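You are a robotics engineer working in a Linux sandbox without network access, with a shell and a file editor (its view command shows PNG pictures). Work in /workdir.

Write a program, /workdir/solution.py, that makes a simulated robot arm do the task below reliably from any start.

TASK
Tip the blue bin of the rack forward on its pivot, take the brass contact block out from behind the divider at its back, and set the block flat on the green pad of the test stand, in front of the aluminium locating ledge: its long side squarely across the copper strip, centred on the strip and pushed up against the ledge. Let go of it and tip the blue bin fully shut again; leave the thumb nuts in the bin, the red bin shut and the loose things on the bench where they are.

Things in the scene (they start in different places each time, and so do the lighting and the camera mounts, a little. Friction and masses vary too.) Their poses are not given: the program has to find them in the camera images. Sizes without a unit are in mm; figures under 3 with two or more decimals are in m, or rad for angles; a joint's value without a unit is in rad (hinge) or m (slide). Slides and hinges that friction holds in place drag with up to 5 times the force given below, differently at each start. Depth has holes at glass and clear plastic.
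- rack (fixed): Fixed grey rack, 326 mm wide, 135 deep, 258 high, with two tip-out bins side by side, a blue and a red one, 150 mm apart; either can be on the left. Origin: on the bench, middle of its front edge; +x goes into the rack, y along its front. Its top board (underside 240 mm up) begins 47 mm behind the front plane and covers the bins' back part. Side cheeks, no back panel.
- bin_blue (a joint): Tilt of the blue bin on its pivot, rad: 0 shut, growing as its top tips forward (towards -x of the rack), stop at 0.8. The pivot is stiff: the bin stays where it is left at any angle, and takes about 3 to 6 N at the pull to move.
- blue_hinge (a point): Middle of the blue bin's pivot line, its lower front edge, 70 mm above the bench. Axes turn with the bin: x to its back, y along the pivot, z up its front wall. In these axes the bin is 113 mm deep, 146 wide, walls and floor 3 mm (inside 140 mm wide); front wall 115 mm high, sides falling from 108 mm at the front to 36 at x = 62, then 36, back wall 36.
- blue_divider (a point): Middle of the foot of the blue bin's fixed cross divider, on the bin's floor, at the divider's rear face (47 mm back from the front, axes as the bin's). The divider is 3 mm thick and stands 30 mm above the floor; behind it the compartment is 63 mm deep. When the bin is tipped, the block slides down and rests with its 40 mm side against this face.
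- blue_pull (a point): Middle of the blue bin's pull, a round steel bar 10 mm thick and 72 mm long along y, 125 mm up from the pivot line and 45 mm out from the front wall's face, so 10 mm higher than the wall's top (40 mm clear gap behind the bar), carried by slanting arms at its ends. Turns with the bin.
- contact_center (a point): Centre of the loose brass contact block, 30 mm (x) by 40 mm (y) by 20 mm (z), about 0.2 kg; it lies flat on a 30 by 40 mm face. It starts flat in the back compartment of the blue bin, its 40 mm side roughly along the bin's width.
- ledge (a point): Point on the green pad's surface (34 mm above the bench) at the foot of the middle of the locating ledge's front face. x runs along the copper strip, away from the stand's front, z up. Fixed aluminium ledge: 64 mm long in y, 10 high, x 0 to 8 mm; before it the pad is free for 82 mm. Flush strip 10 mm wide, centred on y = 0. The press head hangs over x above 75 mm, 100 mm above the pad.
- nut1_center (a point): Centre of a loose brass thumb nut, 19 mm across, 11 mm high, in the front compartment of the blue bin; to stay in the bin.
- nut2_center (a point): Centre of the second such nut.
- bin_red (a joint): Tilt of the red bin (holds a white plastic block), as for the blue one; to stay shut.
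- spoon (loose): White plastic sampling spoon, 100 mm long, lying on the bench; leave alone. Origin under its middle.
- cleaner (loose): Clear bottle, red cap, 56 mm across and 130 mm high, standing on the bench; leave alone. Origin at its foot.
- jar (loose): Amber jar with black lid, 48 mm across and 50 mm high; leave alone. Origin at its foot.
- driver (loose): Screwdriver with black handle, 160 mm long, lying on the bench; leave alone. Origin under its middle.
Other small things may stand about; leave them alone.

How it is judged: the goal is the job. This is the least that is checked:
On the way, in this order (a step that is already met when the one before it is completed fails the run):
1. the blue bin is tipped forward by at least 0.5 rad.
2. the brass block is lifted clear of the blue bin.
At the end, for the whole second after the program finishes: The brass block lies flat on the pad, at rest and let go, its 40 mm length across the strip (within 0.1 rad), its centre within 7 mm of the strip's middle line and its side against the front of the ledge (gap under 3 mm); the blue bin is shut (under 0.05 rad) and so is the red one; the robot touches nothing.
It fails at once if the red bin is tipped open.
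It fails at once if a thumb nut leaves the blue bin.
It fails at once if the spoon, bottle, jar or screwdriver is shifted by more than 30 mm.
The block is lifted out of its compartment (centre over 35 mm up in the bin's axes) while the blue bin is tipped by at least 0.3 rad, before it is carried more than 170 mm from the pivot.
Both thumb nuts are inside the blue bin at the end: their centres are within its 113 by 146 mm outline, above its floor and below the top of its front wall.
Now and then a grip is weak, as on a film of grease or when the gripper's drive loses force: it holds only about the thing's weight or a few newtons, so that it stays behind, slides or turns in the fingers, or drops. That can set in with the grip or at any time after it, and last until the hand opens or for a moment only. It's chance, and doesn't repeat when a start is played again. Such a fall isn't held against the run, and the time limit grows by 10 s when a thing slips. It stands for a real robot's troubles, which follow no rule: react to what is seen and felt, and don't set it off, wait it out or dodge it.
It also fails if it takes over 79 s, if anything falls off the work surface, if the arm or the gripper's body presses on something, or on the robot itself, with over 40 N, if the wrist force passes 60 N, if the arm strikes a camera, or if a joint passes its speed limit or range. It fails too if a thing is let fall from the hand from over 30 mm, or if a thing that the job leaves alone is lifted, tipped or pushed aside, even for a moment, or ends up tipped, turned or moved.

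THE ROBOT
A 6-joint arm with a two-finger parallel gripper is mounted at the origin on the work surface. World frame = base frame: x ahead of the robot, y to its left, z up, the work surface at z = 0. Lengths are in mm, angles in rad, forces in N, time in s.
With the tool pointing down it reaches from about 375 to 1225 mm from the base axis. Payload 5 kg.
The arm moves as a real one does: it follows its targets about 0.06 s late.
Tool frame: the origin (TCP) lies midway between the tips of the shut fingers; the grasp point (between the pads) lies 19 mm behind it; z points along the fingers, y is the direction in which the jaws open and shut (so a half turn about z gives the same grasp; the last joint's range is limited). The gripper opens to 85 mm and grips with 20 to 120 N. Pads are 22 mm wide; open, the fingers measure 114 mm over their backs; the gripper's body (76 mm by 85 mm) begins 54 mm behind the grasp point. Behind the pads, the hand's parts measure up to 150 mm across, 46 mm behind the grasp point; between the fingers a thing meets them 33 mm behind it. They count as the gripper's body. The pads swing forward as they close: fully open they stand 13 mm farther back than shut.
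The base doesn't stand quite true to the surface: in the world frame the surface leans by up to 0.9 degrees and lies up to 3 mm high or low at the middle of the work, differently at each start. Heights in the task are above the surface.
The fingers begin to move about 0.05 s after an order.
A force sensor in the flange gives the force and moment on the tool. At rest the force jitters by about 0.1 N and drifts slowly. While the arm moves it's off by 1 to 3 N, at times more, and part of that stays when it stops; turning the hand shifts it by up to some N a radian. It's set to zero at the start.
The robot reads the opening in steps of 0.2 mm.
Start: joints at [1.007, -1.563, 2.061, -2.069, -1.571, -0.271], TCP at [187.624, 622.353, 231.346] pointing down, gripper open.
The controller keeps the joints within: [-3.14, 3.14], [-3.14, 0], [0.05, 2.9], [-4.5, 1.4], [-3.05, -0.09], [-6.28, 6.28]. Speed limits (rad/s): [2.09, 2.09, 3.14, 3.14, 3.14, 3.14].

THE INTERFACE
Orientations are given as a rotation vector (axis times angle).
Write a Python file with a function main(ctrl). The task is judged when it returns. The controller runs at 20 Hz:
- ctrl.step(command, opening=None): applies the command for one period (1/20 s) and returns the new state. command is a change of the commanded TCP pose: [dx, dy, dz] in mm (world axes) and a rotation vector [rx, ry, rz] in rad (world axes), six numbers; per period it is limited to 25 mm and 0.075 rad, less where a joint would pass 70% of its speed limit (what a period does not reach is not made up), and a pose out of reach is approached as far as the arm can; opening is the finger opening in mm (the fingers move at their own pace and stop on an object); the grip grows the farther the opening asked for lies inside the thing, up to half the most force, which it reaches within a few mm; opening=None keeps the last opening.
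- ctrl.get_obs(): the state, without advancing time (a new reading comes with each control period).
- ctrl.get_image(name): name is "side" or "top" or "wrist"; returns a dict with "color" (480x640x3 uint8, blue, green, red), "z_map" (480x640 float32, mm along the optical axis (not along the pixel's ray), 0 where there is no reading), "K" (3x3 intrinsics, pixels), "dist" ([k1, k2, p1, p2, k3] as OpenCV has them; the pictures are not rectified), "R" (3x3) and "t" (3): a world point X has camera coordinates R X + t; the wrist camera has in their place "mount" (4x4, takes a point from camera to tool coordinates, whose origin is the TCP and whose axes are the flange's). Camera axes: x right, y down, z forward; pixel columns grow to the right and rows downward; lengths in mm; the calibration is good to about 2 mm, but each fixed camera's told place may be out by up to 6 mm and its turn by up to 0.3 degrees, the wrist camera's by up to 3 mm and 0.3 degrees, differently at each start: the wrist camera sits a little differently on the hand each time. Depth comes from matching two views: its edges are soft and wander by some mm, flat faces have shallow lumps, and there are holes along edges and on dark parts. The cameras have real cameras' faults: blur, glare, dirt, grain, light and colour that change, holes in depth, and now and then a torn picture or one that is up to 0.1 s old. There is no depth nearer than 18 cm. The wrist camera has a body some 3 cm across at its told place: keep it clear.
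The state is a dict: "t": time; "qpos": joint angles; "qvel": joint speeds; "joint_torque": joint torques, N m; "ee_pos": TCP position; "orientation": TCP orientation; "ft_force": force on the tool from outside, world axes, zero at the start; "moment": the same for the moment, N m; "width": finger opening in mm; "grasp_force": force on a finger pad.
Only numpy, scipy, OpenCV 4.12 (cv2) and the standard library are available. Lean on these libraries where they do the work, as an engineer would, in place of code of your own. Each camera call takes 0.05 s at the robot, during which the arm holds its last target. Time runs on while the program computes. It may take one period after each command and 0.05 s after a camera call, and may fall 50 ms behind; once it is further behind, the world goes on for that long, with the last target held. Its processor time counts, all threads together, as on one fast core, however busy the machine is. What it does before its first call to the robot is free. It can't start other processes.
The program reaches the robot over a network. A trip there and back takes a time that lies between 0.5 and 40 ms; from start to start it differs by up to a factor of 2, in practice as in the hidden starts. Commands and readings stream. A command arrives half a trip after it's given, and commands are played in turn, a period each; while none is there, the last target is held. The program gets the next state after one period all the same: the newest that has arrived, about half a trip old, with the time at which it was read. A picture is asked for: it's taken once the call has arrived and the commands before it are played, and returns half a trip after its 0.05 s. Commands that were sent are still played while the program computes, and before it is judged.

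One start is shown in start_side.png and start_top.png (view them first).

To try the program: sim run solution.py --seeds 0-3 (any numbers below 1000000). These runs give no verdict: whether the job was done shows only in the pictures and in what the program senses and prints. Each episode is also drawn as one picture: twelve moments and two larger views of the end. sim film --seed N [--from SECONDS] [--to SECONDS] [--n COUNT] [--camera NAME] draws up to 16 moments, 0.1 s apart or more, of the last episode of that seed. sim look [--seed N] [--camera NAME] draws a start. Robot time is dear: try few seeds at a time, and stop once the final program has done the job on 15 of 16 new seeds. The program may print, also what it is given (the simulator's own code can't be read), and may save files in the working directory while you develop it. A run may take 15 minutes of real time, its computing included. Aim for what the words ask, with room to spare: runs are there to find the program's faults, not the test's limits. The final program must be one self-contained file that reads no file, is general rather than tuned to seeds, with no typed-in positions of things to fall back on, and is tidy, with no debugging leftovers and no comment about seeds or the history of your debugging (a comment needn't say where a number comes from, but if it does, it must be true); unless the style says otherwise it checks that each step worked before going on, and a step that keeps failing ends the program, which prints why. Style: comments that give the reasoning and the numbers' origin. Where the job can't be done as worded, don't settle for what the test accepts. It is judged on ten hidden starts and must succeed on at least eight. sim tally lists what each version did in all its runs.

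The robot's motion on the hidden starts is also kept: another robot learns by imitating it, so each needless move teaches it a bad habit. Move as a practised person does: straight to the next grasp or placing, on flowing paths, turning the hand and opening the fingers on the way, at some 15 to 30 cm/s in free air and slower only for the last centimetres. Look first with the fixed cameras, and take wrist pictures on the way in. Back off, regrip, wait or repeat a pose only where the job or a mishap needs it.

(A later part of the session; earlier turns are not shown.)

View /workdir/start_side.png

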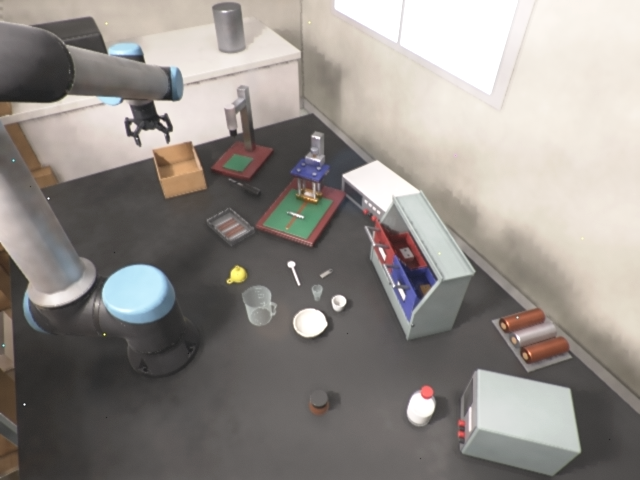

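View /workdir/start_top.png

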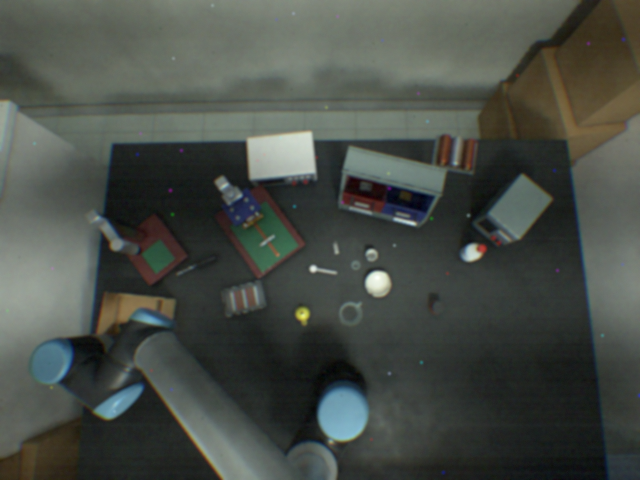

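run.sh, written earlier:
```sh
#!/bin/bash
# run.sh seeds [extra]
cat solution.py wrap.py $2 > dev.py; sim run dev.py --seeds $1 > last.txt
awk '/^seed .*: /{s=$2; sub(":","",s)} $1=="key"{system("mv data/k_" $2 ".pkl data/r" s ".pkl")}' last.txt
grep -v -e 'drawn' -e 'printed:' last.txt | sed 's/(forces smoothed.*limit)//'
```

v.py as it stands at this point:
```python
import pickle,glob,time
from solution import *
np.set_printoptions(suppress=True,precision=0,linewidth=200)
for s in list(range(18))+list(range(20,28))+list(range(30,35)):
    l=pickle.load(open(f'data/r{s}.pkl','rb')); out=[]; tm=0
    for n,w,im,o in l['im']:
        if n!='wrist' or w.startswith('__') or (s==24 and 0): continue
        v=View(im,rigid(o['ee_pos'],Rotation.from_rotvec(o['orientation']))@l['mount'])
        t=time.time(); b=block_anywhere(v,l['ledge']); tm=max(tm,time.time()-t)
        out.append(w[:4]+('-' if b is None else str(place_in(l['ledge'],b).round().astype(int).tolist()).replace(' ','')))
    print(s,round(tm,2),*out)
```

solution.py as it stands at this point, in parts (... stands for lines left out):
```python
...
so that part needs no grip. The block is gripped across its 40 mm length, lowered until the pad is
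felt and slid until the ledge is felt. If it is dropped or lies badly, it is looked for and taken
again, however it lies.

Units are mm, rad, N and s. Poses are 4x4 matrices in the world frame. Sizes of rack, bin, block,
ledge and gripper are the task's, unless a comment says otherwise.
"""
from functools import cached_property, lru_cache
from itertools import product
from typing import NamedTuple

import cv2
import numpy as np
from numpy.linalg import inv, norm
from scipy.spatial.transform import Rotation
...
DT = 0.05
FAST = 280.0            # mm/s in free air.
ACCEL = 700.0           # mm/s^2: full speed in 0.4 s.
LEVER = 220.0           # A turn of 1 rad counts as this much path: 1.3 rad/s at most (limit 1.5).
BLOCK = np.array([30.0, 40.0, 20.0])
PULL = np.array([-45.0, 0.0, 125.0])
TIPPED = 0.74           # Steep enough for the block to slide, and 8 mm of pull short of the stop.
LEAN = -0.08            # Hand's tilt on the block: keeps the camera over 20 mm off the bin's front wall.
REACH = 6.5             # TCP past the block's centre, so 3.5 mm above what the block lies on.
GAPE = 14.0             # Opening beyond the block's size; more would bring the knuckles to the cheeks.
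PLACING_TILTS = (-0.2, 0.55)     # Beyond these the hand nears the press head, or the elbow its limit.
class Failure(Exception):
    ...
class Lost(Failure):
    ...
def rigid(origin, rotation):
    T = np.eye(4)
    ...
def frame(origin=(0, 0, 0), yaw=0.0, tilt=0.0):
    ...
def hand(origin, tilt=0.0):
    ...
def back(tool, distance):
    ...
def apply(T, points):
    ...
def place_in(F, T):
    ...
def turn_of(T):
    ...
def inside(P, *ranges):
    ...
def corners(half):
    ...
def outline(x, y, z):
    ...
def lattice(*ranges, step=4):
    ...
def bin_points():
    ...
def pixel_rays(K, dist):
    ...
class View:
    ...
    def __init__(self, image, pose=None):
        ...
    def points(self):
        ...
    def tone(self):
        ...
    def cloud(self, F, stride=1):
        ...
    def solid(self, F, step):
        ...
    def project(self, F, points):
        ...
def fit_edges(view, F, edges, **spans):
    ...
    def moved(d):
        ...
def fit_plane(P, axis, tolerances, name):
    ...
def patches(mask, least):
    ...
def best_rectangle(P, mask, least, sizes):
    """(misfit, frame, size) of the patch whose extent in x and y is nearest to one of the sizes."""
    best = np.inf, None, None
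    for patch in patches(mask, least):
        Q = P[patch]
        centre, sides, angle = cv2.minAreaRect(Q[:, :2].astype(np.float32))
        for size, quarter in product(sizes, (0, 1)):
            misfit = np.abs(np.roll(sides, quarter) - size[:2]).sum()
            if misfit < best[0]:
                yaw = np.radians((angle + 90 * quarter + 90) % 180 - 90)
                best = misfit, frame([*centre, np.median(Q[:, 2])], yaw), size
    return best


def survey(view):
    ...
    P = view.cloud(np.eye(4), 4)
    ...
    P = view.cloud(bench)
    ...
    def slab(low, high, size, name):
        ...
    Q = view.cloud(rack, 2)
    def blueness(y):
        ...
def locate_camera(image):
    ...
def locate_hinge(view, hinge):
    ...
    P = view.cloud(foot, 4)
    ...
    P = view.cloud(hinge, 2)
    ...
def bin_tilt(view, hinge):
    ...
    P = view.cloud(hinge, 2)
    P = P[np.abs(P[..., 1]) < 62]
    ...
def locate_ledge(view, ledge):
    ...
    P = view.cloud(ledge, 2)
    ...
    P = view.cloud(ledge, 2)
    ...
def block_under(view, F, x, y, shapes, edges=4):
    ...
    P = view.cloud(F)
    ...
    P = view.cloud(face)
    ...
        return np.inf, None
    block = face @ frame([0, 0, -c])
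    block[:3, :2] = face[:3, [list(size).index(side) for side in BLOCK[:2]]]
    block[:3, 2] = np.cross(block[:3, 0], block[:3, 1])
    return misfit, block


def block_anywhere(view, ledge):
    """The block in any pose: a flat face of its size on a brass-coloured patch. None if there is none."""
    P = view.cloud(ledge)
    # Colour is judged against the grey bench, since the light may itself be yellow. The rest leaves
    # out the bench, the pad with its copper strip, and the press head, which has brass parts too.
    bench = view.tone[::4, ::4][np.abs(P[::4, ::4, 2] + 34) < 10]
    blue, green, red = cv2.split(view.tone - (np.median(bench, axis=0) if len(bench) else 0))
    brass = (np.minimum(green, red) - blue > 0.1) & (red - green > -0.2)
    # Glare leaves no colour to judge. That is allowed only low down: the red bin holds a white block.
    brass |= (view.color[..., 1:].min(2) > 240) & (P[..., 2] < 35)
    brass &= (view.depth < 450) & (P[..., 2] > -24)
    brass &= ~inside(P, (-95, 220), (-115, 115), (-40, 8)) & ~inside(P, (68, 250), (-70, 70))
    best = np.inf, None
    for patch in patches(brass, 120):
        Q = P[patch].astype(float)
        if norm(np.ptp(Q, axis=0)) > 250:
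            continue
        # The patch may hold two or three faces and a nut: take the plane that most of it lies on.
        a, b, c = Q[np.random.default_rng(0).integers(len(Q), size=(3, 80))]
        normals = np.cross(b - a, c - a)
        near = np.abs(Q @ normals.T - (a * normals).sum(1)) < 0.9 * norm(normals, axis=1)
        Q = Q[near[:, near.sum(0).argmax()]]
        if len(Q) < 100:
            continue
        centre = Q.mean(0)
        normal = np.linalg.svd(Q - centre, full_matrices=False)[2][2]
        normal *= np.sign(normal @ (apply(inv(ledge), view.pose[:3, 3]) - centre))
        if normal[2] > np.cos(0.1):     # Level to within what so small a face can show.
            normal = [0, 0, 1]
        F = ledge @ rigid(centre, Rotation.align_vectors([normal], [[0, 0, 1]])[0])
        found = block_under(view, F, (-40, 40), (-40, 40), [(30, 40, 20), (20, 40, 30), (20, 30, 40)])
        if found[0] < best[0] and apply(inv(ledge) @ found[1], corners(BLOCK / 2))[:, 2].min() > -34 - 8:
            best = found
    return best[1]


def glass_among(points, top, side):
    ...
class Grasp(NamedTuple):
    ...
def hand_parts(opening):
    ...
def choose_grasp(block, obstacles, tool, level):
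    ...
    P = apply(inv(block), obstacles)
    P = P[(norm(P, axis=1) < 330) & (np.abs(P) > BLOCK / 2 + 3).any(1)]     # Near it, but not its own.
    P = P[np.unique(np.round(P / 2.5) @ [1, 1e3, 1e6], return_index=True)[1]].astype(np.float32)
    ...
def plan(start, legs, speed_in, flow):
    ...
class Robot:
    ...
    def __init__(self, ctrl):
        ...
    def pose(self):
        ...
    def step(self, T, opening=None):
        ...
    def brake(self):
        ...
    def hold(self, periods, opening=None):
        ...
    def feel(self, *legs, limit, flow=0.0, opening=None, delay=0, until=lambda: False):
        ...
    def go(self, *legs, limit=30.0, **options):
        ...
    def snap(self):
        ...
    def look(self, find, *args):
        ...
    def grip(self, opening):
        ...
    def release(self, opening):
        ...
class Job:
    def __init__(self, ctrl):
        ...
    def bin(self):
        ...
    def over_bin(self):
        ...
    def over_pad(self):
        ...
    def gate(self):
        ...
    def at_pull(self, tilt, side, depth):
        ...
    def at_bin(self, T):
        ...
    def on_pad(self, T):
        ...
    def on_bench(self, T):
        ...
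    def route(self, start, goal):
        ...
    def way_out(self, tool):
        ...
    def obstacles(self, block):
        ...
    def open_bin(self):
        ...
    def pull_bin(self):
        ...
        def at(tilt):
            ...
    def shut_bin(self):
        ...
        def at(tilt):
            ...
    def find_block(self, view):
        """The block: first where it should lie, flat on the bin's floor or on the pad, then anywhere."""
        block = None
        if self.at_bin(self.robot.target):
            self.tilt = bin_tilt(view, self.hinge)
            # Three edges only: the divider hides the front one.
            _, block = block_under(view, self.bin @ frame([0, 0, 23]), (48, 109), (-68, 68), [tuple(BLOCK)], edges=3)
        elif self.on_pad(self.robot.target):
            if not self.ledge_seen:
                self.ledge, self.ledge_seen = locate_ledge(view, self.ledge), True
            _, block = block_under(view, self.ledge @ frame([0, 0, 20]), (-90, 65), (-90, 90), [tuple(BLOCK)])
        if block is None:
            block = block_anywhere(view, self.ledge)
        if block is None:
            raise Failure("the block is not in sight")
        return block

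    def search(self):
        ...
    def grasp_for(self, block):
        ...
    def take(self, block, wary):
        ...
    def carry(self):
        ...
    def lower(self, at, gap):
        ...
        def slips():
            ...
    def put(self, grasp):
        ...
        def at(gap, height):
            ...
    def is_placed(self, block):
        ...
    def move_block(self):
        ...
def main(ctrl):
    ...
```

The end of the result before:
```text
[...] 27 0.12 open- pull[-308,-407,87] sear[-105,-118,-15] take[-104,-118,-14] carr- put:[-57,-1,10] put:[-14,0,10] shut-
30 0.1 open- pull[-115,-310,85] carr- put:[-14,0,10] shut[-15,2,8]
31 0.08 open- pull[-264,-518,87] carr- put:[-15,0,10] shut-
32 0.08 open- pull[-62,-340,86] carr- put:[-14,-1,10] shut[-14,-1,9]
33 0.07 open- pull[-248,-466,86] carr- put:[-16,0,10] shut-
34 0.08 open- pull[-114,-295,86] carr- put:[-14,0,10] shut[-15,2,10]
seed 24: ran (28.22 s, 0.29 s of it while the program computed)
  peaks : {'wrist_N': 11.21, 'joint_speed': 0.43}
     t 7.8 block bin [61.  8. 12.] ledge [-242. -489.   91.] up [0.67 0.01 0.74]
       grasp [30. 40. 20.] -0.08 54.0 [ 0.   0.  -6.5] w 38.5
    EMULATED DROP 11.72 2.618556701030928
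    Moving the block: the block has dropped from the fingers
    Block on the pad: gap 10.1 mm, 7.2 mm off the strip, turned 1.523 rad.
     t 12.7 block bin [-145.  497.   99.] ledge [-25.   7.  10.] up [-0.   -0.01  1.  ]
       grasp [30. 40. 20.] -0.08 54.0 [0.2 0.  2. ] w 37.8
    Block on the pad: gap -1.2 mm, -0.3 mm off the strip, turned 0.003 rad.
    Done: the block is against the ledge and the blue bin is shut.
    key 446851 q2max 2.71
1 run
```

```bash
cd /workdir; python3 - <<'E'
s=open('solution.py').read()
def rep(a,b):
    global s
    assert s.count(a)==1,(s.count(a),a)
    s=s.replace(a,b)
rep('''    brass = (np.minimum(green, red) - blue > 0.1) & (red - green > -0.2)
    # Glare leaves no colour to judge. That is allowed only low down: the red bin holds a white block.
    brass |= (view.color[..., 1:].min(2) > 240) & (P[..., 2] < 35)
''','''    brass = (np.minimum(green, red) - blue > 0.1) & ((red - green > -0.2) | (view.color[..., 2] > 245))  # Red clips first.
''')
rep('''            _, block = block_under(view, self.ledge @ frame([0, 0, 20]), (-90, 65), (-90, 90), [tuple(BLOCK)])
''','''            # Nothing else stands on the pad, so shape is enough there, whatever glare does to the colour.
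            for shape in SHAPES:
                if block is None:
                    _, block = block_under(view, self.ledge @ frame([0, 0, shape[2]]), (-90, 65), (-90, 90), [shape])
''')
rep("[(30, 40, 20), (20, 40, 30), (20, 30, 40)])","SHAPES)")
rep("(-68, 68), [tuple(BLOCK)], edges=3)","(-68, 68), SHAPES[:1], edges=3)")
rep("PULL = np","SHAPES = [(30, 40, 20), (20, 40, 30), (20, 30, 40)]     # Top face and height: flat, on its side, on end.\nPULL = np")
open('solution.py','w').write(s)
E
python3 v.py | sed 's/pull\[[^]]*\]/P/; s/put:\[-1[3-6],-\?[01],10\]/OK/; s/shut\[-1[3-6],[^]]*\]/ok/'; python3 -m pyflakes solution.py 2>/dev/null; awk 'length>125' solution.py | wc -l
```

```text
0 0.09 open- P sear[-131,-313,85] carr- OK ok
1 0.07 open- P sear[-271,-322,56] carr- put:[-53,0,10] OK shut-
2 0.07 open- P sear- sear- sear- sear[-287,-364,61] carr- put:[-49,0,10] OK shut-
3 0.07 open- P sear- sear- sear- sear[-343,-361,64] carr- put:[-50,-1,10] OK shut-
4 0.06 open- P sear[-251,-82,-25] take[-251,-82,-25] carr- OK shut-
5 0.09 open- P sear[-68,-165,-19] take[-68,-165,-19] carr- put:[-51,0,15] sear[-51,-3,15] put:[-52,0,10] OK ok
6 0.11 open- P sear- sear- sear- sear[-360,-97,-19] take[-360,-97,-20] carr- put:[-56,0,10] OK ok
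7 0.08 open- P sear- sear- sear- sear[-15,-46,15] take[-15,-46,15] carr- put:[-51,-1,15] put:[-56,-1,10] OK shut-
8 0.09 open- P carr- sear[-15,-7,20] put:[-55,1,10] OK ok
9 0.08 open- P carr- sear[-18,-1,10] OK ok
10 0.07 open- P sear[-298,-375,85] carr- OK shut-
11 0.08 open- P sear[-91,-337,63] carr- put:[-49,0,10] OK ok
12 0.08 open- P sear- sear- sear- sear[-297,-340,56] carr- put:[-51,0,10] OK shut-
13 0.09 open- P sear- sear- sear- sear[-309,-127,-25] take[-310,-127,-25] carr- put:[-50,0,10] OK shut-
14 0.1 open- P sear[-127,-163,-20] take[-126,-164,-18] carr- put:[-52,-1,10] OK shut-
15 0.07 open- P sear[-29,-17,10] carr- OK ok
16 0.05 open- P carr- sear[-17,-8,15] OK shut-
17 0.07 open- P carr- OK ok
20 0.06 open- P carr- sear[-24,-16,10] put:[-50,0,10] OK ok
21 0.13 open- P carr- sear[-20,-1,15] OK ok
22 0.07 open- P carr[-31,-4,19] sear[-25,0,10] OK shut-
23 0.09 open- P sear[-123,-270,62] carr- put:[-50,0,10] OK ok
24 0.06 open- pull- sear- put:- shut-
25 0.12 open- P sear[-166,-104,-24] take[-166,-105,-24] carr- OK shut-
26 0.06 open- P sear[-83,-168,-20] take[-82,-167,-20] carr- put:[-46,-1,10] OK ok
27 0.06 open- P sear[-105,-118,-15] take[-104,-118,-14] carr- put:[-57,-1,10] OK shut-
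30 0.04 open- P carr- OK ok
31 0.05 open- P carr- OK shut-
32 0.05 open- P carr- OK ok
33 0.06 open- P carr- OK shut-
34 0.05 open- P carr- OK ok
0
```

```bash
cd /workdir; cat > v2.py <<'E'
import pickle
from solution import *
np.set_printoptions(suppress=True,precision=2,linewidth=200)
l=pickle.load(open('data/r24.pkl','rb'))
for n,i,pose,F,e,sc in l['fits']:
    if 'block' in n:
        v=View(l['im'][i][2],pose);P=v.cloud(F); m=inside(P,(-12,12),(-17,17),(-3,3)); Q=v.cloud(l['ledge'])
        b=np.abs(Q[...,2]+34)<10
        print(np.percentile(v.color[m],[10,50,90],axis=0).tolist(),np.median(v.color[b],axis=0),np.median(v.tone[m],0)-np.median(v.tone[b],0),round(sc,2))
E
python3 v2.py
```

```text
[[182.0, 255.0, 255.0], [221.0, 255.0, 255.0], [255.0, 255.0, 255.0]] [131. 134. 167.] [0.43 0.53 0.36] 0.47
[[195.0, 255.0, 255.0], [227.0, 255.0, 255.0], [254.0, 255.0, 255.0]] [121. 124. 156.] [0.51 0.58 0.41] 0.45
[[211.0, 255.0, 255.0], [239.0, 255.0, 255.0], [255.0, 255.0, 255.0]] [115. 118. 147.] [0.59 0.62 0.45] 0.46
```

```bash
cd /workdir; ./run.sh 40-45 hook.py | grep -v -e ' grasp ' -e key; md5sum solution.py; sim run solution.py --seeds 200-215 | grep -v -e printed: | sed 's/(forces smoothed.*limit)//'
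```

```text
seed 40: ran (29.58 s, 0.23 s of it while the program computed)
  peaks : {'wrist_N': 13.51, 'joint_speed': 0.42}
     t 7.2 block bin [ 61. -10.  13.] ledge [ -67. -346.   98.] up [ 0.67 -0.01  0.74]
    EMULATED DROP 9.44 0.9010309278350515
    Moving the block: the block has dropped from the fingers
     t 11.4 block bin [-81. 152.  -7.] ledge [   8. -176.  -14.] up [-0.    0.02  1.  ]
    Block on the pad: gap -1.0 mm, -0.4 mm off the strip, turned 0.016 rad.
    Done: the block is against the ledge and the blue bin is shut.
seed 41: ran (28.44 s, 0.14 s of it while the program computed)
  peaks : {'wrist_N': 14.1, 'joint_speed': 0.38}
     t 7.3 block bin [62.  2. 13.] ledge [-140. -340.   85.] up [ 0.67 -0.01  0.74]
    EMULATED DROP 10.95 2.37319587628866
    Moving the block: the block has dropped from the fingers
    Block on the pad: gap 4.2 mm, 4.0 mm off the strip, turned 0.148 rad.
     t 12.1 block bin [-142.  297.   92.] ledge [-19.   4.  10.] up [-0.01 -0.01  1.  ]
    Block on the pad: gap 1.4 mm, 0.2 mm off the strip, turned 0.035 rad.
     t 17.5 block bin [-138.  297.   89.] ledge [-16.   0.  10.] up [-0.   -0.01  1.  ]
    Block on the pad: gap -0.3 mm, -0.0 mm off the strip, turned 0.008 rad.
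    Done: the block is against the ledge and the blue bin is shut.
seed 42: ran (45.25 s, 1.04 s of it while the program computed)
  peaks : {'wrist_N': 11.52, 'joint_speed': 0.39}
     t 7.8 block bin [63. -1. 13.] ledge [-233. -471.   86.] up [0.67 0.   0.75]
    EMULATED DROP 10.85 1.7773195876288659
    Moving the block: the block has dropped from the fingers
     t 12.8 block bin [-106.  325.   22.] ledge [ -93. -149.  -20.] up [ 1.   -0.   -0.01]
    Moving the block: the ledge is not where it was expected
     t 18.4 block bin [-106.  325.   22.] ledge [ -93. -149.  -20.] up [ 1.   -0.   -0.01]
    Moving the block: the ledge is not where it was expected
     t 24.0 block bin [-106.  325.   22.] ledge [ -93. -149.  -20.] up [ 1.   -0.   -0.01]
    Moving the block: the ledge is not where it was expected
     t 29.6 block bin [-106.  325.   22.] ledge [ -93. -149.  -20.] up [ 1.   -0.   -0.01]
    Moving the block: the ledge is not where it was expected
     t 35.2 block bin [-106.  325.   22.] ledge [ -93. -149.  -20.] up [ 1.   -0.   -0.01]
    Moving the block: the ledge is not where it was expected
     t 40.9 block bin [-106.  325.   22.] ledge [ -93. -149.  -20.] up [ 1.   -0.   -0.01]
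    Moving the block: the ledge is not where it was expected
    Stopped: the block could not be placed
seed 43: ran (31.17 s, 0.22 s of it while the program computed)
  peaks : {'wrist_N': 11.48, 'joint_speed': 0.41}
     t 8.0 block bin [61. -1. 13.] ledge [-164. -511.   83.] up [ 0.67 -0.01  0.74]
    EMULATED DROP 11.0 1.7773195876288659
    Moving the block: the block has dropped from the fingers
     t 12.8 block bin [-126.  350.   34.] ledge [ -70. -140.  -28.] up [-0.01 -0.    1.  ]
    Block on the pad: gap -0.4 mm, 0.0 mm off the strip, turned 0.003 rad.
    Done: the block is against the ledge and the blue bin is shut.
seed 44: ran (17.84 s, 0.13 s of it while the program computed)
  peaks : {'wrist_N': 12.08, 'joint_speed': 0.42}
     t 7.8 block bin [61.  4. 13.] ledge [-305. -368.   90.] up [ 0.68 -0.01  0.74]
    EMULATED DROP 9.51 0.445360824742268
    Moving the block: the block has dropped from the fingers
    Stopped: the block is nowhere to be seen
seed 45: ran (25.24 s, 0.05 s of it while the program computed)
  peaks : {'wrist_N': 17.41, 'joint_speed': 0.4}
     t 7.3 block bin [61. 11. 13.] ledge [-146. -331.   77.] up [ 0.66 -0.    0.75]
    EMULATED DROP 8.95 0.30515463917525776
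    Moving the block: the block has dropped from the fingers
     t 10.4 block bin [61. 11. 13.] ledge [-145. -331.   77.] up [ 0.65 -0.    0.76]
    Block on the pad: gap -0.3 mm, 0.1 mm off the strip, turned 0.013 rad.
    Done: the block is against the ledge and the blue bin is shut.
6 run
2da89b8b345f5924a4cd564005b8336a  solution.py
seed 200: ran (21.03 s)
  peaks : {'wrist_N': 12.38, 'joint_speed': 0.38}
    Block on the pad: gap 0.2 mm, -0.3 mm off the strip, turned 0.026 rad.
    Done: the block is against the ledge and the blue bin is shut.
seed 201: ran (20.94 s)
  peaks : {'wrist_N': 11.5, 'joint_speed': 0.38}
    Block on the pad: gap -0.6 mm, 1.1 mm off the strip, turned 0.004 rad.
    Done: the block is against the ledge and the blue bin is shut.
seed 202: ran (22.54 s)
  peaks : {'wrist_N': 13.82, 'joint_speed': 0.42}
    Block on the pad: gap -0.3 mm, 0.3 mm off the strip, turned 0.007 rad.
    Done: the block is against the ledge and the blue bin is shut.
seed 203: ran (21.47 s)
  peaks : {'wrist_N': 12.64, 'joint_speed': 0.37}
    Block on the pad: gap -0.4 mm, -0.1 mm off the strip, turned 0.002 rad.
    Done: the block is against the ledge and the blue bin is shut.
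seed 204: ran (20.84 s)
  peaks : {'wrist_N': 13.47, 'joint_speed': 0.37}
    Block on the pad: gap -1.1 mm, -0.1 mm off the strip, turned 0.012 rad.
    Done: the block is against the ledge and the blue bin is shut.
seed 205: ran (21.59 s)
  peaks : {'wrist_N': 10.41, 'joint_speed': 0.37}
    Block on the pad: gap -1.3 mm, -0.0 mm off the strip, turned 0.009 rad.
    Done: the block is against the ledge and the blue bin is shut.
seed 206: ran (22.43 s)
  peaks : {'wrist_N': 14.36, 'joint_speed': 0.4}
    Block on the pad: gap 0.0 mm, -0.5 mm off the strip, turned 0.003 rad.
    Done: the block is against the ledge and the blue bin is shut.
seed 207: ran (22.3 s)
  peaks : {'wrist_N': 12.83, 'joint_speed': 0.41}
    Block on the pad: gap 0.6 mm, -0.2 mm off the strip, turned 0.007 rad.
    Done: the block is against the ledge and the blue bin is shut.
seed 208: ran (22.48 s)
  peaks : {'wrist_N': 10.6, 'joint_speed': 0.39}
    Block on the pad: gap 0.0 mm, 0.4 mm off the strip, turned 0.002 rad.
    Done: the block is against the ledge and the blue bin is shut.
seed 209: ran (21.98 s)
  peaks : {'wrist_N': 14.95, 'joint_speed': 0.38}
    Block on the pad: gap -1.1 mm, -0.3 mm off the strip, turned 0.010 rad.
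    Done: the block is against the ledge and the blue bin is shut.
seed 210: ran (21.93 s)
  peaks : {'wrist_N': 15.57, 'joint_speed': 0.4}
    Block on the pad: gap -0.8 mm, -0.6 mm off the strip, turned 0.019 rad.
    Done: the block is against the ledge and the blue bin is shut.
seed 211: ran (21.32 s)
  peaks : {'wrist_N': 12.63, 'joint_speed': 0.37}
    Block on the pad: gap 0.2 mm, 0.1 mm off the strip, turned 0.012 rad.
    Done: the block is against the ledge and the blue bin is shut.
seed 212: ran (22.67 s, 0.12 s of it while the program computed)
  peaks : {'wrist_N': 16.69, 'joint_speed': 0.4}
    Block on the pad: gap -0.6 mm, -0.2 mm off the strip, turned 0.007 rad.
    Done: the block is against the ledge and the blue bin is shut.
seed 213: ran (26.44 s)
  peaks : {'wrist_N': 13.64, 'joint_speed': 0.38}
    Moving the block: the block has dropped from the fingers
    Block on the pad: gap -0.7 mm, 0.4 mm off the strip, turned 0.012 rad.
    Done: the block is against the ledge and the blue bin is shut.
seed 214: ran (22.78 s)
  peaks : {'wrist_N': 12.13, 'joint_speed': 0.42}
    Block on the pad: gap -1.2 mm, 0.2 mm off the strip, turned 0.001 rad.
    Done: the block is against the ledge and the blue bin is shut.
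seed 215: ran (21.81 s, 0.12 s of it while the program computed)
  peaks : {'wrist_N': 12.48, 'joint_speed': 0.38}
    Block on the pad: gap -0.9 mm, -0.3 mm off the strip, turned 0.015 rad.
    Done: the block is against the ledge and the blue bin is shut.
seed 200 drawn, picture: /workdir/pics/film_116_200.png
seed 201 drawn, picture: /workdir/pics/film_116_201.png
seed 202 drawn, picture: /workdir/pics/film_116_202.png
seed 203 drawn, picture: /workdir/pics/film_116_203.png
seed 204 drawn, picture: /workdir/pics/film_116_204.png
seed 205 drawn, picture: /workdir/pics/film_116_205.png
seed 206 drawn, picture: /workdir/pics/film_116_206.png
seed 207 drawn, picture: /workdir/pics/film_116_207.png
seed 208 drawn, picture: /workdir/pics/film_116_208.png
seed 209 drawn, picture: /workdir/pics/film_116_209.png
seed 210 drawn, picture: /workdir/pics/film_116_210.png
seed 211 drawn, picture: /workdir/pics/film_116_211.png
seed 212 drawn, picture: /workdir/pics/film_116_212.png
seed 213 drawn, picture: /workdir/pics/film_116_213.png
seed 214 drawn, picture: /workdir/pics/film_116_214.png
seed 215 drawn, picture: /workdir/pics/film_116_215.png
16 run
```

```bash
cd /workdir; cat > v2.py <<'E'
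import pickle
from solution import *
np.set_printoptions(suppress=True,precision=1,linewidth=200)
A=[]
for s,ks in ((42,(7,8)),(44,(7,8))):
    l=pickle.load(open(f'data/r{s}.pkl','rb'))
    for k in ks:
        n,w,im,o=l['im'][k]; T=rigid(o['ee_pos'],Rotation.from_rotvec(o['orientation']))
        print(s,w,place_in(l['ledge'],T),place_in(l['hinge'],T))
        c=im['color'] if s==42 else cv2.resize(im['color'][120:330,180:460],(640,480),interpolation=2)
        A.append((np.clip(c/np.percentile(c,99),0,1)**.7*255).astype(np.uint8))
v=View(im,T@l['mount']); B=l['hinge']@frame(tilt=.735)
P=v.cloud(B); c=cv2.applyColorMap(np.clip(np.nan_to_num(P[...,2])*4,0,255).astype(np.uint8),cv2.COLORMAP_TURBO); c[np.isnan(P[...,2])]=255
A[3]=cv2.resize(c[120:330,180:460],(640,480),interpolation=0)
cv2.imwrite('pics/a.png',np.vstack([np.hstack(A[:2]),np.hstack(A[2:])]))
import solution
br=solution.best_rectangle; fe=solution.fit_edges
def b2(P,m,*a):
    r=br(P,m,*a); print('  rect',round(r[0],1),r[2],[np.round(cv2.minAreaRect(P[p][:,:2].astype(np.float32))[1]) for p in patches(m,150)]); return r
def f2(*a,**k):
    r=fe(*a,**k); print('  score',round(r[1],2),place_in(B,r[0])); return r
solution.best_rectangle=b2; solution.fit_edges=f2
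print(block_anywhere(v,l['ledge']))
E
python3 v2.py
```

View /workdir/pics/a.png

```text
42 search:807 [-159.  -149.7  185.4] [-140.   276.8  150. ]
42 take:837 [-74.7 -99.5  57.1] [-115.8  372.4   22. ]
44 search:807 [-369.8 -297.4  171.6] [-52.5   0.  134. ]
44 search:807 [-369.9 -297.4  171.6] [-52.5   0.  134. ]
  rect 43.7 (30, 40, 20) [array([35., 78.])]
  rect 68.2 (30, 40, 20) [array([84., 54.])]
None
```

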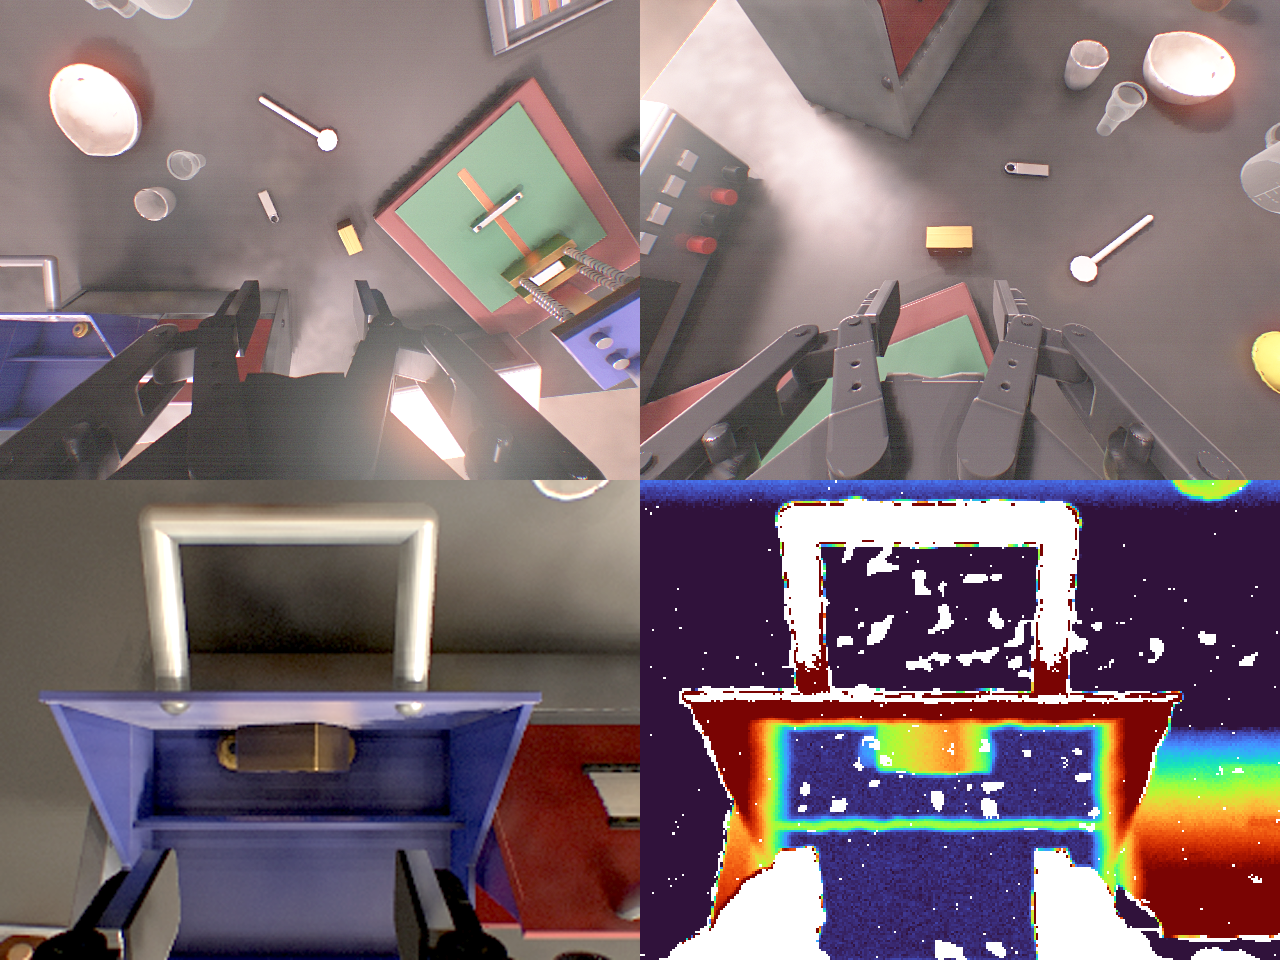

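```bash
cd /workdir; python3 - <<'E'
s=open('solution.py').read()
def rep(a,b):
    global s
    assert s.count(a)==1,(s.count(a),a)
    s=s.replace(a,b)
rep("from functools import","from contextlib import suppress\nfrom functools import")
rep('''                self.ledge, self.ledge_seen = locate_ledge(view, self.ledge), True
''','''                with suppress(Failure):     # Over the pad's rim the hand may be facing the bench.
                    self.ledge, self.ledge_seen = locate_ledge(view, self.ledge), True
''')
rep('''def block_anywhere(view, ledge):
    """The block in any pose: a flat face of its size on a brass-coloured patch. None if there is none."""
''','''def block_anywhere(view, ledge, blue_bin):
    """The block in any pose: a flat face of its size on a likely patch of the picture. None if there is none."""
''')
rep('''    best = np.inf, None
    for patch in patches(brass, 120):
''','''    # In the bin the brass may mirror the blue, but apart from the divider only the block is higher than a nut.
    B = view.cloud(blue_bin)
    raised = inside(B, (6, 107), (-66, 66), (17, 70)) & ~inside(B, (41, 51), (-70, 70), (0, 36))
    best = np.inf, None
    for patch in patches(brass, 120) + patches(raised, 120):
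''')
rep("block_anywhere(view, self.ledge)","block_anywhere(view, self.ledge, self.bin)")
open('solution.py','w').write(s)
E
sed -i "s/block_anywhere(v,l\['ledge'\])/block_anywhere(v,l['ledge'],l['hinge']@frame(tilt=0 if w[:4] in('open','shut') else .735))/; s/list(range(30,35))/list(range(30,35))+list(range(40,46))/" v.py
python3 v.py | sed 's/pull\[[^]]*\]/P/; s/put:\[-1[3-6],-\?[01],10\]/OK/; s/shut\[-1[3-6],[^]]*\]/ok/' | cut -c1-170
./run.sh 42 hook.py; ./run.sh 44 hook.py
```

```text
0 0.13 open- P sear[-131,-313,85] carr- OK ok
1 0.12 open- P sear[-271,-323,56] carr- put:[-53,0,10] OK shut-
2 0.14 open- P sear- sear- sear- sear[-287,-364,61] carr- put:[-49,0,10] OK shut-
3 0.13 open- P sear- sear- sear- sear[-343,-361,64] carr- put:[-50,-1,10] OK shut-
4 0.14 open- P sear[-251,-82,-25] take[-251,-82,-25] carr- OK shut-
5 0.11 open- P sear[-68,-165,-19] take[-68,-165,-19] carr- put:[-51,0,15] sear[-51,-3,15] put:[-52,0,10] OK ok
6 0.11 open- P sear- sear- sear- sear[-360,-97,-19] take[-360,-97,-20] carr- put:[-56,0,10] OK ok
7 0.12 open- P sear- sear- sear- sear[-15,-46,15] take[-15,-46,15] carr- put:[-51,-1,15] put:[-56,-1,10] OK shut-
8 0.12 open- P carr- sear[-15,-7,20] put:[-55,1,10] OK ok
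9 0.11 open- P carr- sear[-18,-1,10] OK ok
10 0.13 open- P sear[-298,-375,85] carr- OK shut-
11 0.12 open- P sear[-91,-337,63] carr- put:[-49,0,10] OK ok
12 0.12 open- P sear- sear- sear- sear[-297,-340,56] carr- put:[-51,0,10] OK shut-
13 0.11 open- P sear- sear- sear- sear[-309,-127,-25] take[-310,-127,-25] carr- put:[-50,0,10] OK shut-
14 0.12 open- P sear[-127,-163,-20] take[-126,-164,-18] carr- put:[-52,-1,10] OK shut-
15 0.14 open- P sear[-29,-17,10] carr- OK ok
16 0.1 open- P carr- sear[-17,-8,15] OK shut-
17 0.1 open- P carr- OK ok
20 0.11 open- P carr- sear[-24,-16,10] put:[-50,0,10] OK ok
21 0.11 open- P carr- sear[-20,-1,15] OK ok
22 0.09 open- P carr[-31,-4,19] sear[-25,0,10] OK shut-
23 0.13 open- P sear[-122,-269,62] carr- put:[-50,0,10] OK ok
24 0.08 open- P sear- put:- shut-
25 0.13 open- P sear[-166,-104,-24] take[-166,-105,-24] carr- OK shut-
26 0.1 open- P sear[-83,-168,-20] take[-82,-167,-20] carr- put:[-46,-1,10] OK ok
27 0.11 open- P sear[-105,-118,-15] take[-104,-118,-14] carr- put:[-57,-1,10] OK shut-
30 0.11 open- P carr- OK ok
31 0.1 open- P carr- OK shut-
32 0.11 open- P carr- OK ok
33 0.11 open- P carr- OK shut-
34 0.12 open- P carr- OK ok
40 0.11 open- P sear[1,-177,-26] take[2,-176,-25] carr- OK ok
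41 0.11 open- P carr[-28,2,15] sear[-19,4,10] OK put:[-15,0,10] ok
42 0.12 open- P sear[-93,-149,-20] take[-93,-151,-18] take[-93,-151,-18] take[-92,-151,-18] sear[-93,-151,-18] sear[-93,-151,-18] sear[-93,-149,-20] take[-93,-151,-18] ta
43 0.1 open- P sear[-73,-138,-24] take[-71,-138,-24] carr- OK shut-
44 0.1 open- P sear[-346,-336,64] sear[-345,-336,65] sear[-346,-337,65] sear- sear- sear- sear- sear- sear- sear- sear-
45 0.12 open- P sear[-147,-337,87] carr- OK ok
seed 42: ran (36.54 s, 0.28 s of it while the program computed)
  peaks : {'wrist_N': 16.09, 'joint_speed': 0.53}
     t 7.8 block bin [63. -1. 13.] ledge [-233. -471.   86.] up [0.67 0.   0.75]
       grasp [30. 40. 20.] -0.08 54.0 [ 0.   0.  -6.5] w 38.7
    EMULATED DROP 10.85 1.7773195876288659
    Moving the block: the block has dropped from the fingers
     t 12.8 block bin [-106.  325.   22.] ledge [ -93. -149.  -20.] up [ 1.   -0.   -0.01]
       grasp [30. 40. 20.] 0.97 54.0 [ 5.4  0.  -3.7] w 38.7
     t 24.2 block bin [-145.  456.   97.] ledge [-53.  -1.  10.] up [0. 0. 1.]
       grasp [30. 40. 20.] -0.08 54.0 [-0.5  0.  -6.5] w 38.5
    Block on the pad: gap -0.5 mm, -0.1 mm off the strip, turned 0.001 rad.
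    Done: the block is against the ledge and the blue bin is shut.
    key 13334 q2max 2.66
1 run
seed 44: ran (32.71 s, 0.25 s of it while the program computed)
  peaks : {'wrist_N': 16.37, 'joint_speed': 0.61}
     t 7.8 block bin [61.  4. 13.] ledge [-305. -368.   90.] up [ 0.68 -0.01  0.74]
       grasp [30. 40. 20.] -0.08 54.0 [ 0.   0.  -6.5] w 38.7
    EMULATED DROP 9.51 0.445360824742268
    Moving the block: the block has dropped from the fingers
     t 11.0 block bin [13. -4. 25.] ledge [-339. -339.   67.] up [ 0.65  0.34 -0.68]
       grasp [30. 40. 20.] 0.97 56.68494846062952 [ 6.9 -3.1 -0.4] w 44.1
     t 20.3 block bin [-89. 433.  44.] ledge [-53.   0.  10.] up [ 0.   -0.02  1.  ]
       grasp [30. 40. 20.] -0.08 54.0 [-0.5  0.  -6.5] w 38.7
    Block on the pad: gap -0.5 mm, -0.2 mm off the strip, turned 0.002 rad.
    Done: the block is against the ledge and the blue bin is shut.
    key 466383 q2max 2.68
1 run
```

```bash
cd /workdir; sim run solution.py --seeds 300-315 > final.txt; grep -v -e printed: -e drawn final.txt | sed 's/(forces smoothed.*limit)//'; python3 - <<'E'
import cv2,numpy as np,re
fs=re.findall(r'picture: (\S+)',open('final.txt').read())
A=[cv2.imread(f) for f in fs]
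A=[cv2.resize(a[675+100:675+320,600+140:600+470],None,fx=1.45,fy=1.45,interpolation=2) for a in A]
cv2.imwrite('pics/a.png',np.vstack([np.hstack(A[i:i+4]) for i in range(0,16,4)]))
E
sim tally | tail -8; grep -n -i -E 'seed|open\(|pickle|debug' solution.py
```

View /workdir/pics/a.png

```text
seed 300: ran (24.14 s)
  peaks : {'wrist_N': 14.16, 'joint_speed': 0.41}
    Block on the pad: gap -0.5 mm, 0.7 mm off the strip, turned 0.015 rad.
    Done: the block is against the ledge and the blue bin is shut.
seed 301: ran (25.02 s)
  peaks : {'wrist_N': 13.38, 'joint_speed': 0.39}
    Block on the pad: gap -1.3 mm, -0.7 mm off the strip, turned 0.008 rad.
    Done: the block is against the ledge and the blue bin is shut.
seed 302: ran (21.18 s)
  peaks : {'wrist_N': 14.48, 'joint_speed': 0.39}
    Block on the pad: gap 0.2 mm, -0.1 mm off the strip, turned 0.029 rad.
    Done: the block is against the ledge and the blue bin is shut.
seed 303: ran (23.04 s)
  peaks : {'wrist_N': 22.35, 'joint_speed': 0.43}
    Block on the pad: gap -0.8 mm, -0.4 mm off the strip, turned 0.006 rad.
    Done: the block is against the ledge and the blue bin is shut.
seed 304: ran (22.7 s)
  peaks : {'wrist_N': 15.05, 'joint_speed': 0.37}
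    Block on the pad: gap -0.4 mm, 0.1 mm off the strip, turned 0.019 rad.
    Done: the block is against the ledge and the blue bin is shut.
seed 305: ran (22.04 s)
  peaks : {'wrist_N': 14.74, 'joint_speed': 0.4}
    Block on the pad: gap -1.4 mm, -0.3 mm off the strip, turned 0.004 rad.
    Done: the block is against the ledge and the blue bin is shut.
seed 306: ran (22.87 s)
  peaks : {'wrist_N': 12.37, 'joint_speed': 0.42}
    Block on the pad: gap -0.5 mm, 0.8 mm off the strip, turned 0.013 rad.
    Done: the block is against the ledge and the blue bin is shut.
seed 307: ran (21.88 s)
  peaks : {'wrist_N': 14.41, 'joint_speed': 0.4}
    Block on the pad: gap -1.0 mm, -0.5 mm off the strip, turned 0.005 rad.
    Done: the block is against the ledge and the blue bin is shut.
seed 308: ran (21.35 s)
  peaks : {'wrist_N': 12.88, 'joint_speed': 0.38}
    Block on the pad: gap -0.9 mm, -0.4 mm off the strip, turned 0.012 rad.
    Done: the block is against the ledge and the blue bin is shut.
seed 309: ran (21.4 s, 0.05 s of it while the program computed)
  peaks : {'wrist_N': 15.31, 'joint_speed': 0.41}
    Block on the pad: gap 0.5 mm, 0.2 mm off the strip, turned 0.009 rad.
    Done: the block is against the ledge and the blue bin is shut.
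seed 310: ran (20.63 s)
  peaks : {'wrist_N': 12.08, 'joint_speed': 0.38}
    Block on the pad: gap 0.4 mm, 0.4 mm off the strip, turned 0.009 rad.
    Done: the block is against the ledge and the blue bin is shut.
seed 311: ran (21.24 s)
  peaks : {'wrist_N': 13.41, 'joint_speed': 0.43}
    Block on the pad: gap -1.3 mm, -0.6 mm off the strip, turned 0.018 rad.
    Done: the block is against the ledge and the blue bin is shut.
seed 312: ran (22.57 s)
  peaks : {'wrist_N': 16.33, 'joint_speed': 0.4}
    Block on the pad: gap -0.8 mm, 0.1 mm off the strip, turned 0.009 rad.
    Done: the block is against the ledge and the blue bin is shut.
seed 313: ran (21.99 s)
  peaks : {'wrist_N': 12.5, 'joint_speed': 0.41}
    Block on the pad: gap 0.1 mm, 0.0 mm off the strip, turned 0.003 rad.
    Done: the block is against the ledge and the blue bin is shut.
seed 314: ran (20.84 s)
  peaks : {'wrist_N': 13.9, 'joint_speed': 0.37}
    Block on the pad: gap -0.2 mm, -0.5 mm off the strip, turned 0.015 rad.
    Done: the block is against the ledge and the blue bin is shut.
seed 315: ran (20.85 s)
  peaks : {'wrist_N': 12.94, 'joint_speed': 0.38}
    Block on the pad: gap -0.9 mm, -0.2 mm off the strip, turned 0.010 rad.
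    Done: the block is against the ledge and the blue bin is shut.
16 run
version 12, dev.py: 5 runs, on seeds 30-34; peak wrist force 34 N, highest fall 2 mm, largest shift of a thing to be left alone 0 mm
version 13, dev.py: 2 runs, on seeds 23-24; peak wrist force 20 N, highest fall 83 mm, largest shift of a thing to be left alone 0 mm
version 14, dev.py: 1 runs, on seeds 24; peak wrist force 10 N, highest fall 83 mm, largest shift of a thing to be left alone 0 mm
version 15, dev.py: 1 runs, on seeds 24; peak wrist force 11 N, highest fall 75 mm, largest shift of a thing to be left alone 0 mm
version 16, dev.py: 6 runs, on seeds 40-45; peak wrist force 17 N, highest fall 137 mm, largest shift of a thing to be left alone 52 mm
version 17, solution.py: 16 runs, on seeds 200-215; peak wrist force 17 N, highest fall 0 mm, largest shift of a thing to be left alone 0 mm
version 18, dev.py: 2 runs, on seeds 42,44; peak wrist force 16 N, highest fall 137 mm, largest shift of a thing to be left alone 0 mm
version 19, solution.py as it stands: 16 runs, on seeds 300-315; peak wrist force 22 N, highest fall 0 mm, largest shift of a thing to be left alone 0 mm
```

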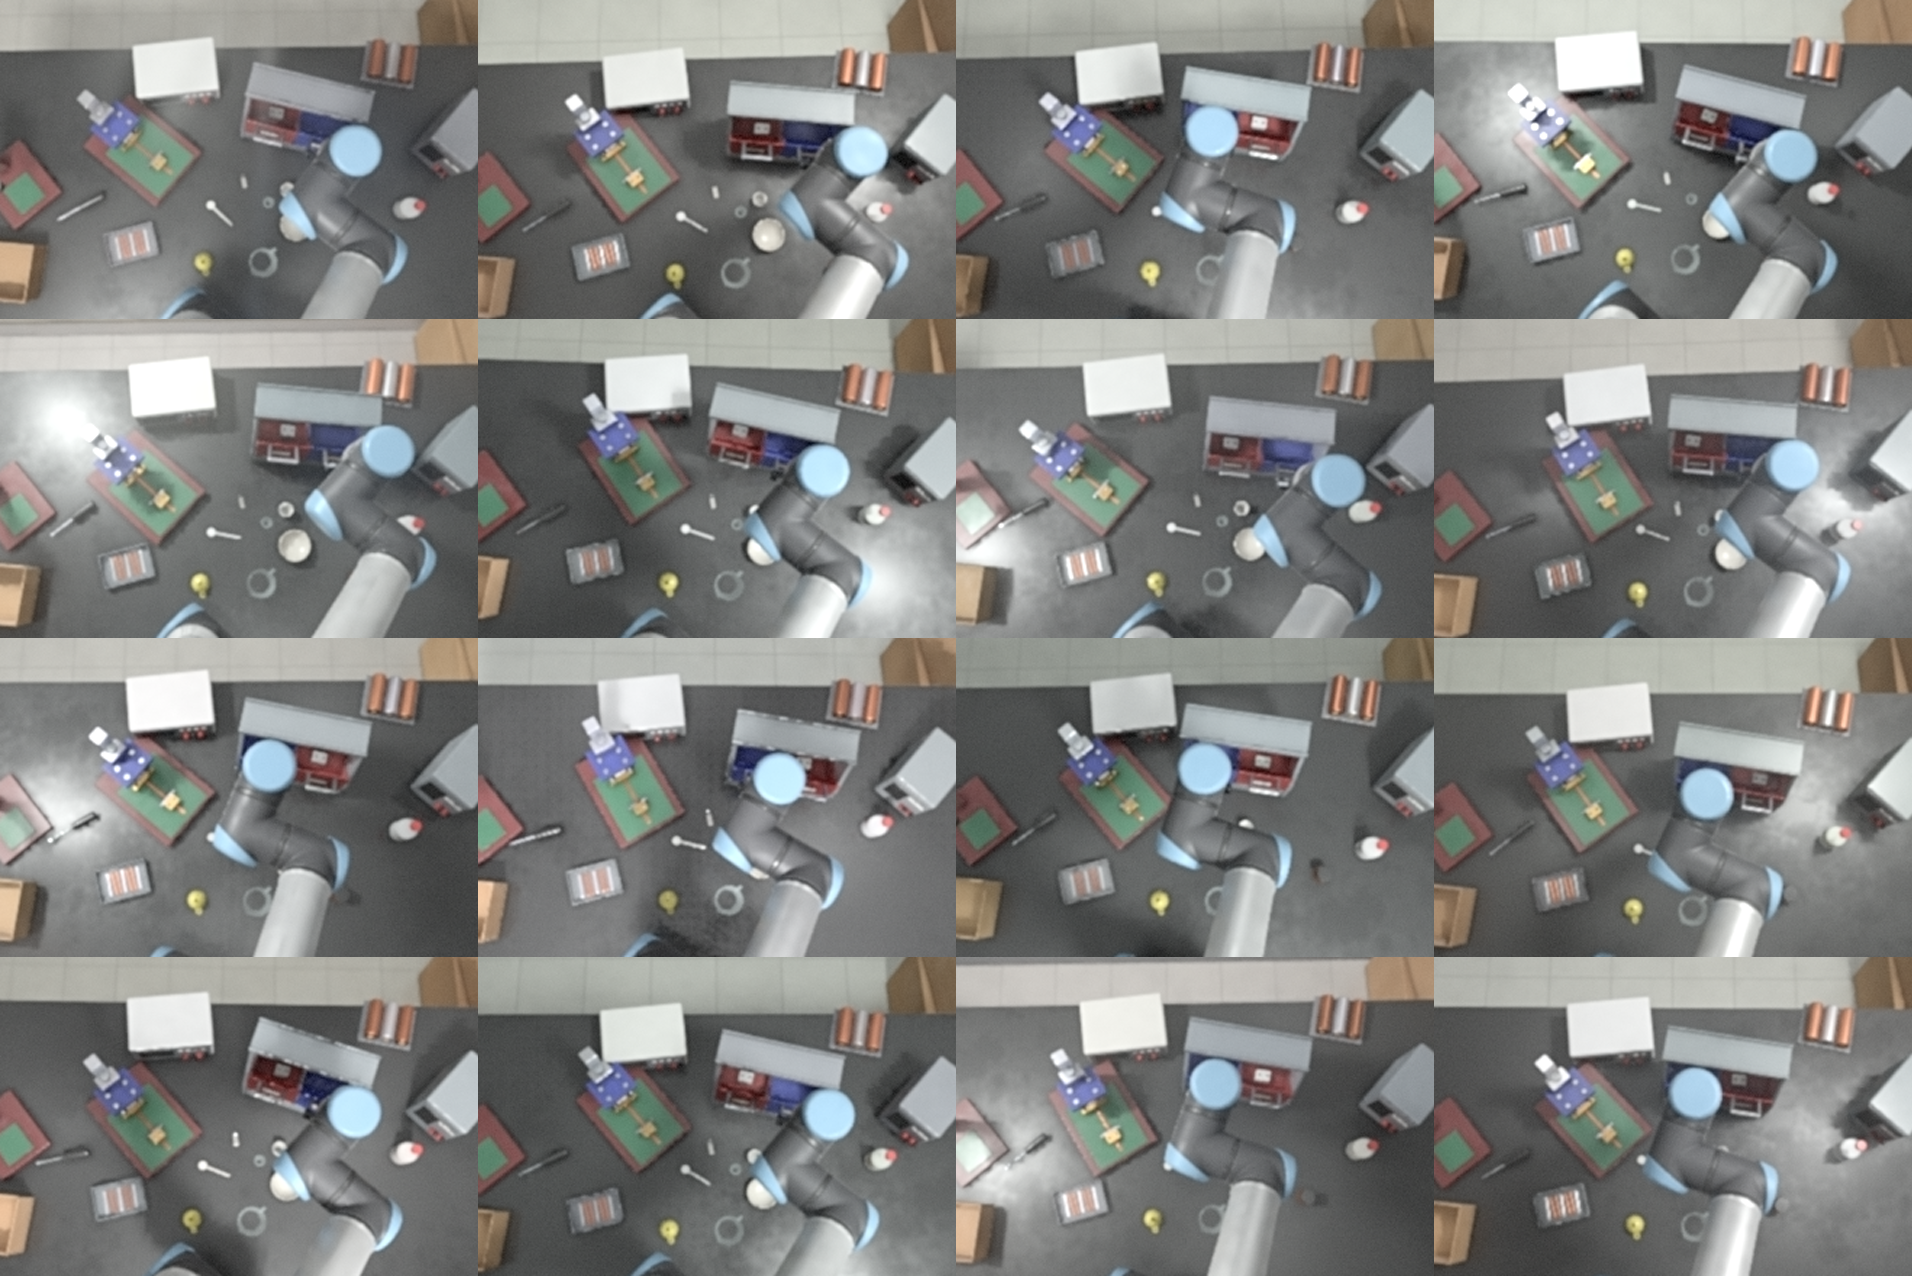

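```bash
cd /workdir; sim tally
```

```text
versions 1-7: 58 runs
version 8, dev.py: 9 runs, on seeds 13,20-27; peak wrist force 23 N, highest fall 160 mm, largest shift of a thing to be left alone 325 mm
version 9, solution.py: 16 runs, on seeds 100-115; peak wrist force 32 N, highest fall 0 mm, largest shift of a thing to be left alone 0 mm
version 10, dev.py: 1 runs, on seeds 115; peak wrist force 32 N, highest fall 0 mm, largest shift of a thing to be left alone 0 mm
version 11, dev.py: 1 runs, on seeds 115; peak wrist force 14 N, highest fall 0 mm, largest shift of a thing to be left alone 0 mm
version 12, dev.py: 5 runs, on seeds 30-34; peak wrist force 34 N, highest fall 2 mm, largest shift of a thing to be left alone 0 mm
version 13, dev.py: 2 runs, on seeds 23-24; peak wrist force 20 N, highest fall 83 mm, largest shift of a thing to be left alone 0 mm
version 14, dev.py: 1 runs, on seeds 24; peak wrist force 10 N, highest fall 83 mm, largest shift of a thing to be left alone 0 mm
version 15, dev.py: 1 runs, on seeds 24; peak wrist force 11 N, highest fall 75 mm, largest shift of a thing to be left alone 0 mm
version 16, dev.py: 6 runs, on seeds 40-45; peak wrist force 17 N, highest fall 137 mm, largest shift of a thing to be left alone 52 mm
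version 17, solution.py: 16 runs, on seeds 200-215; peak wrist force 17 N, highest fall 0 mm, largest shift of a thing to be left alone 0 mm
version 18, dev.py: 2 runs, on seeds 42,44; peak wrist force 16 N, highest fall 137 mm, largest shift of a thing to be left alone 0 mm
version 19, solution.py as it stands: 16 runs, on seeds 300-315; peak wrist force 22 N, highest fall 0 mm, largest shift of a thing to be left alone 0 mm
```

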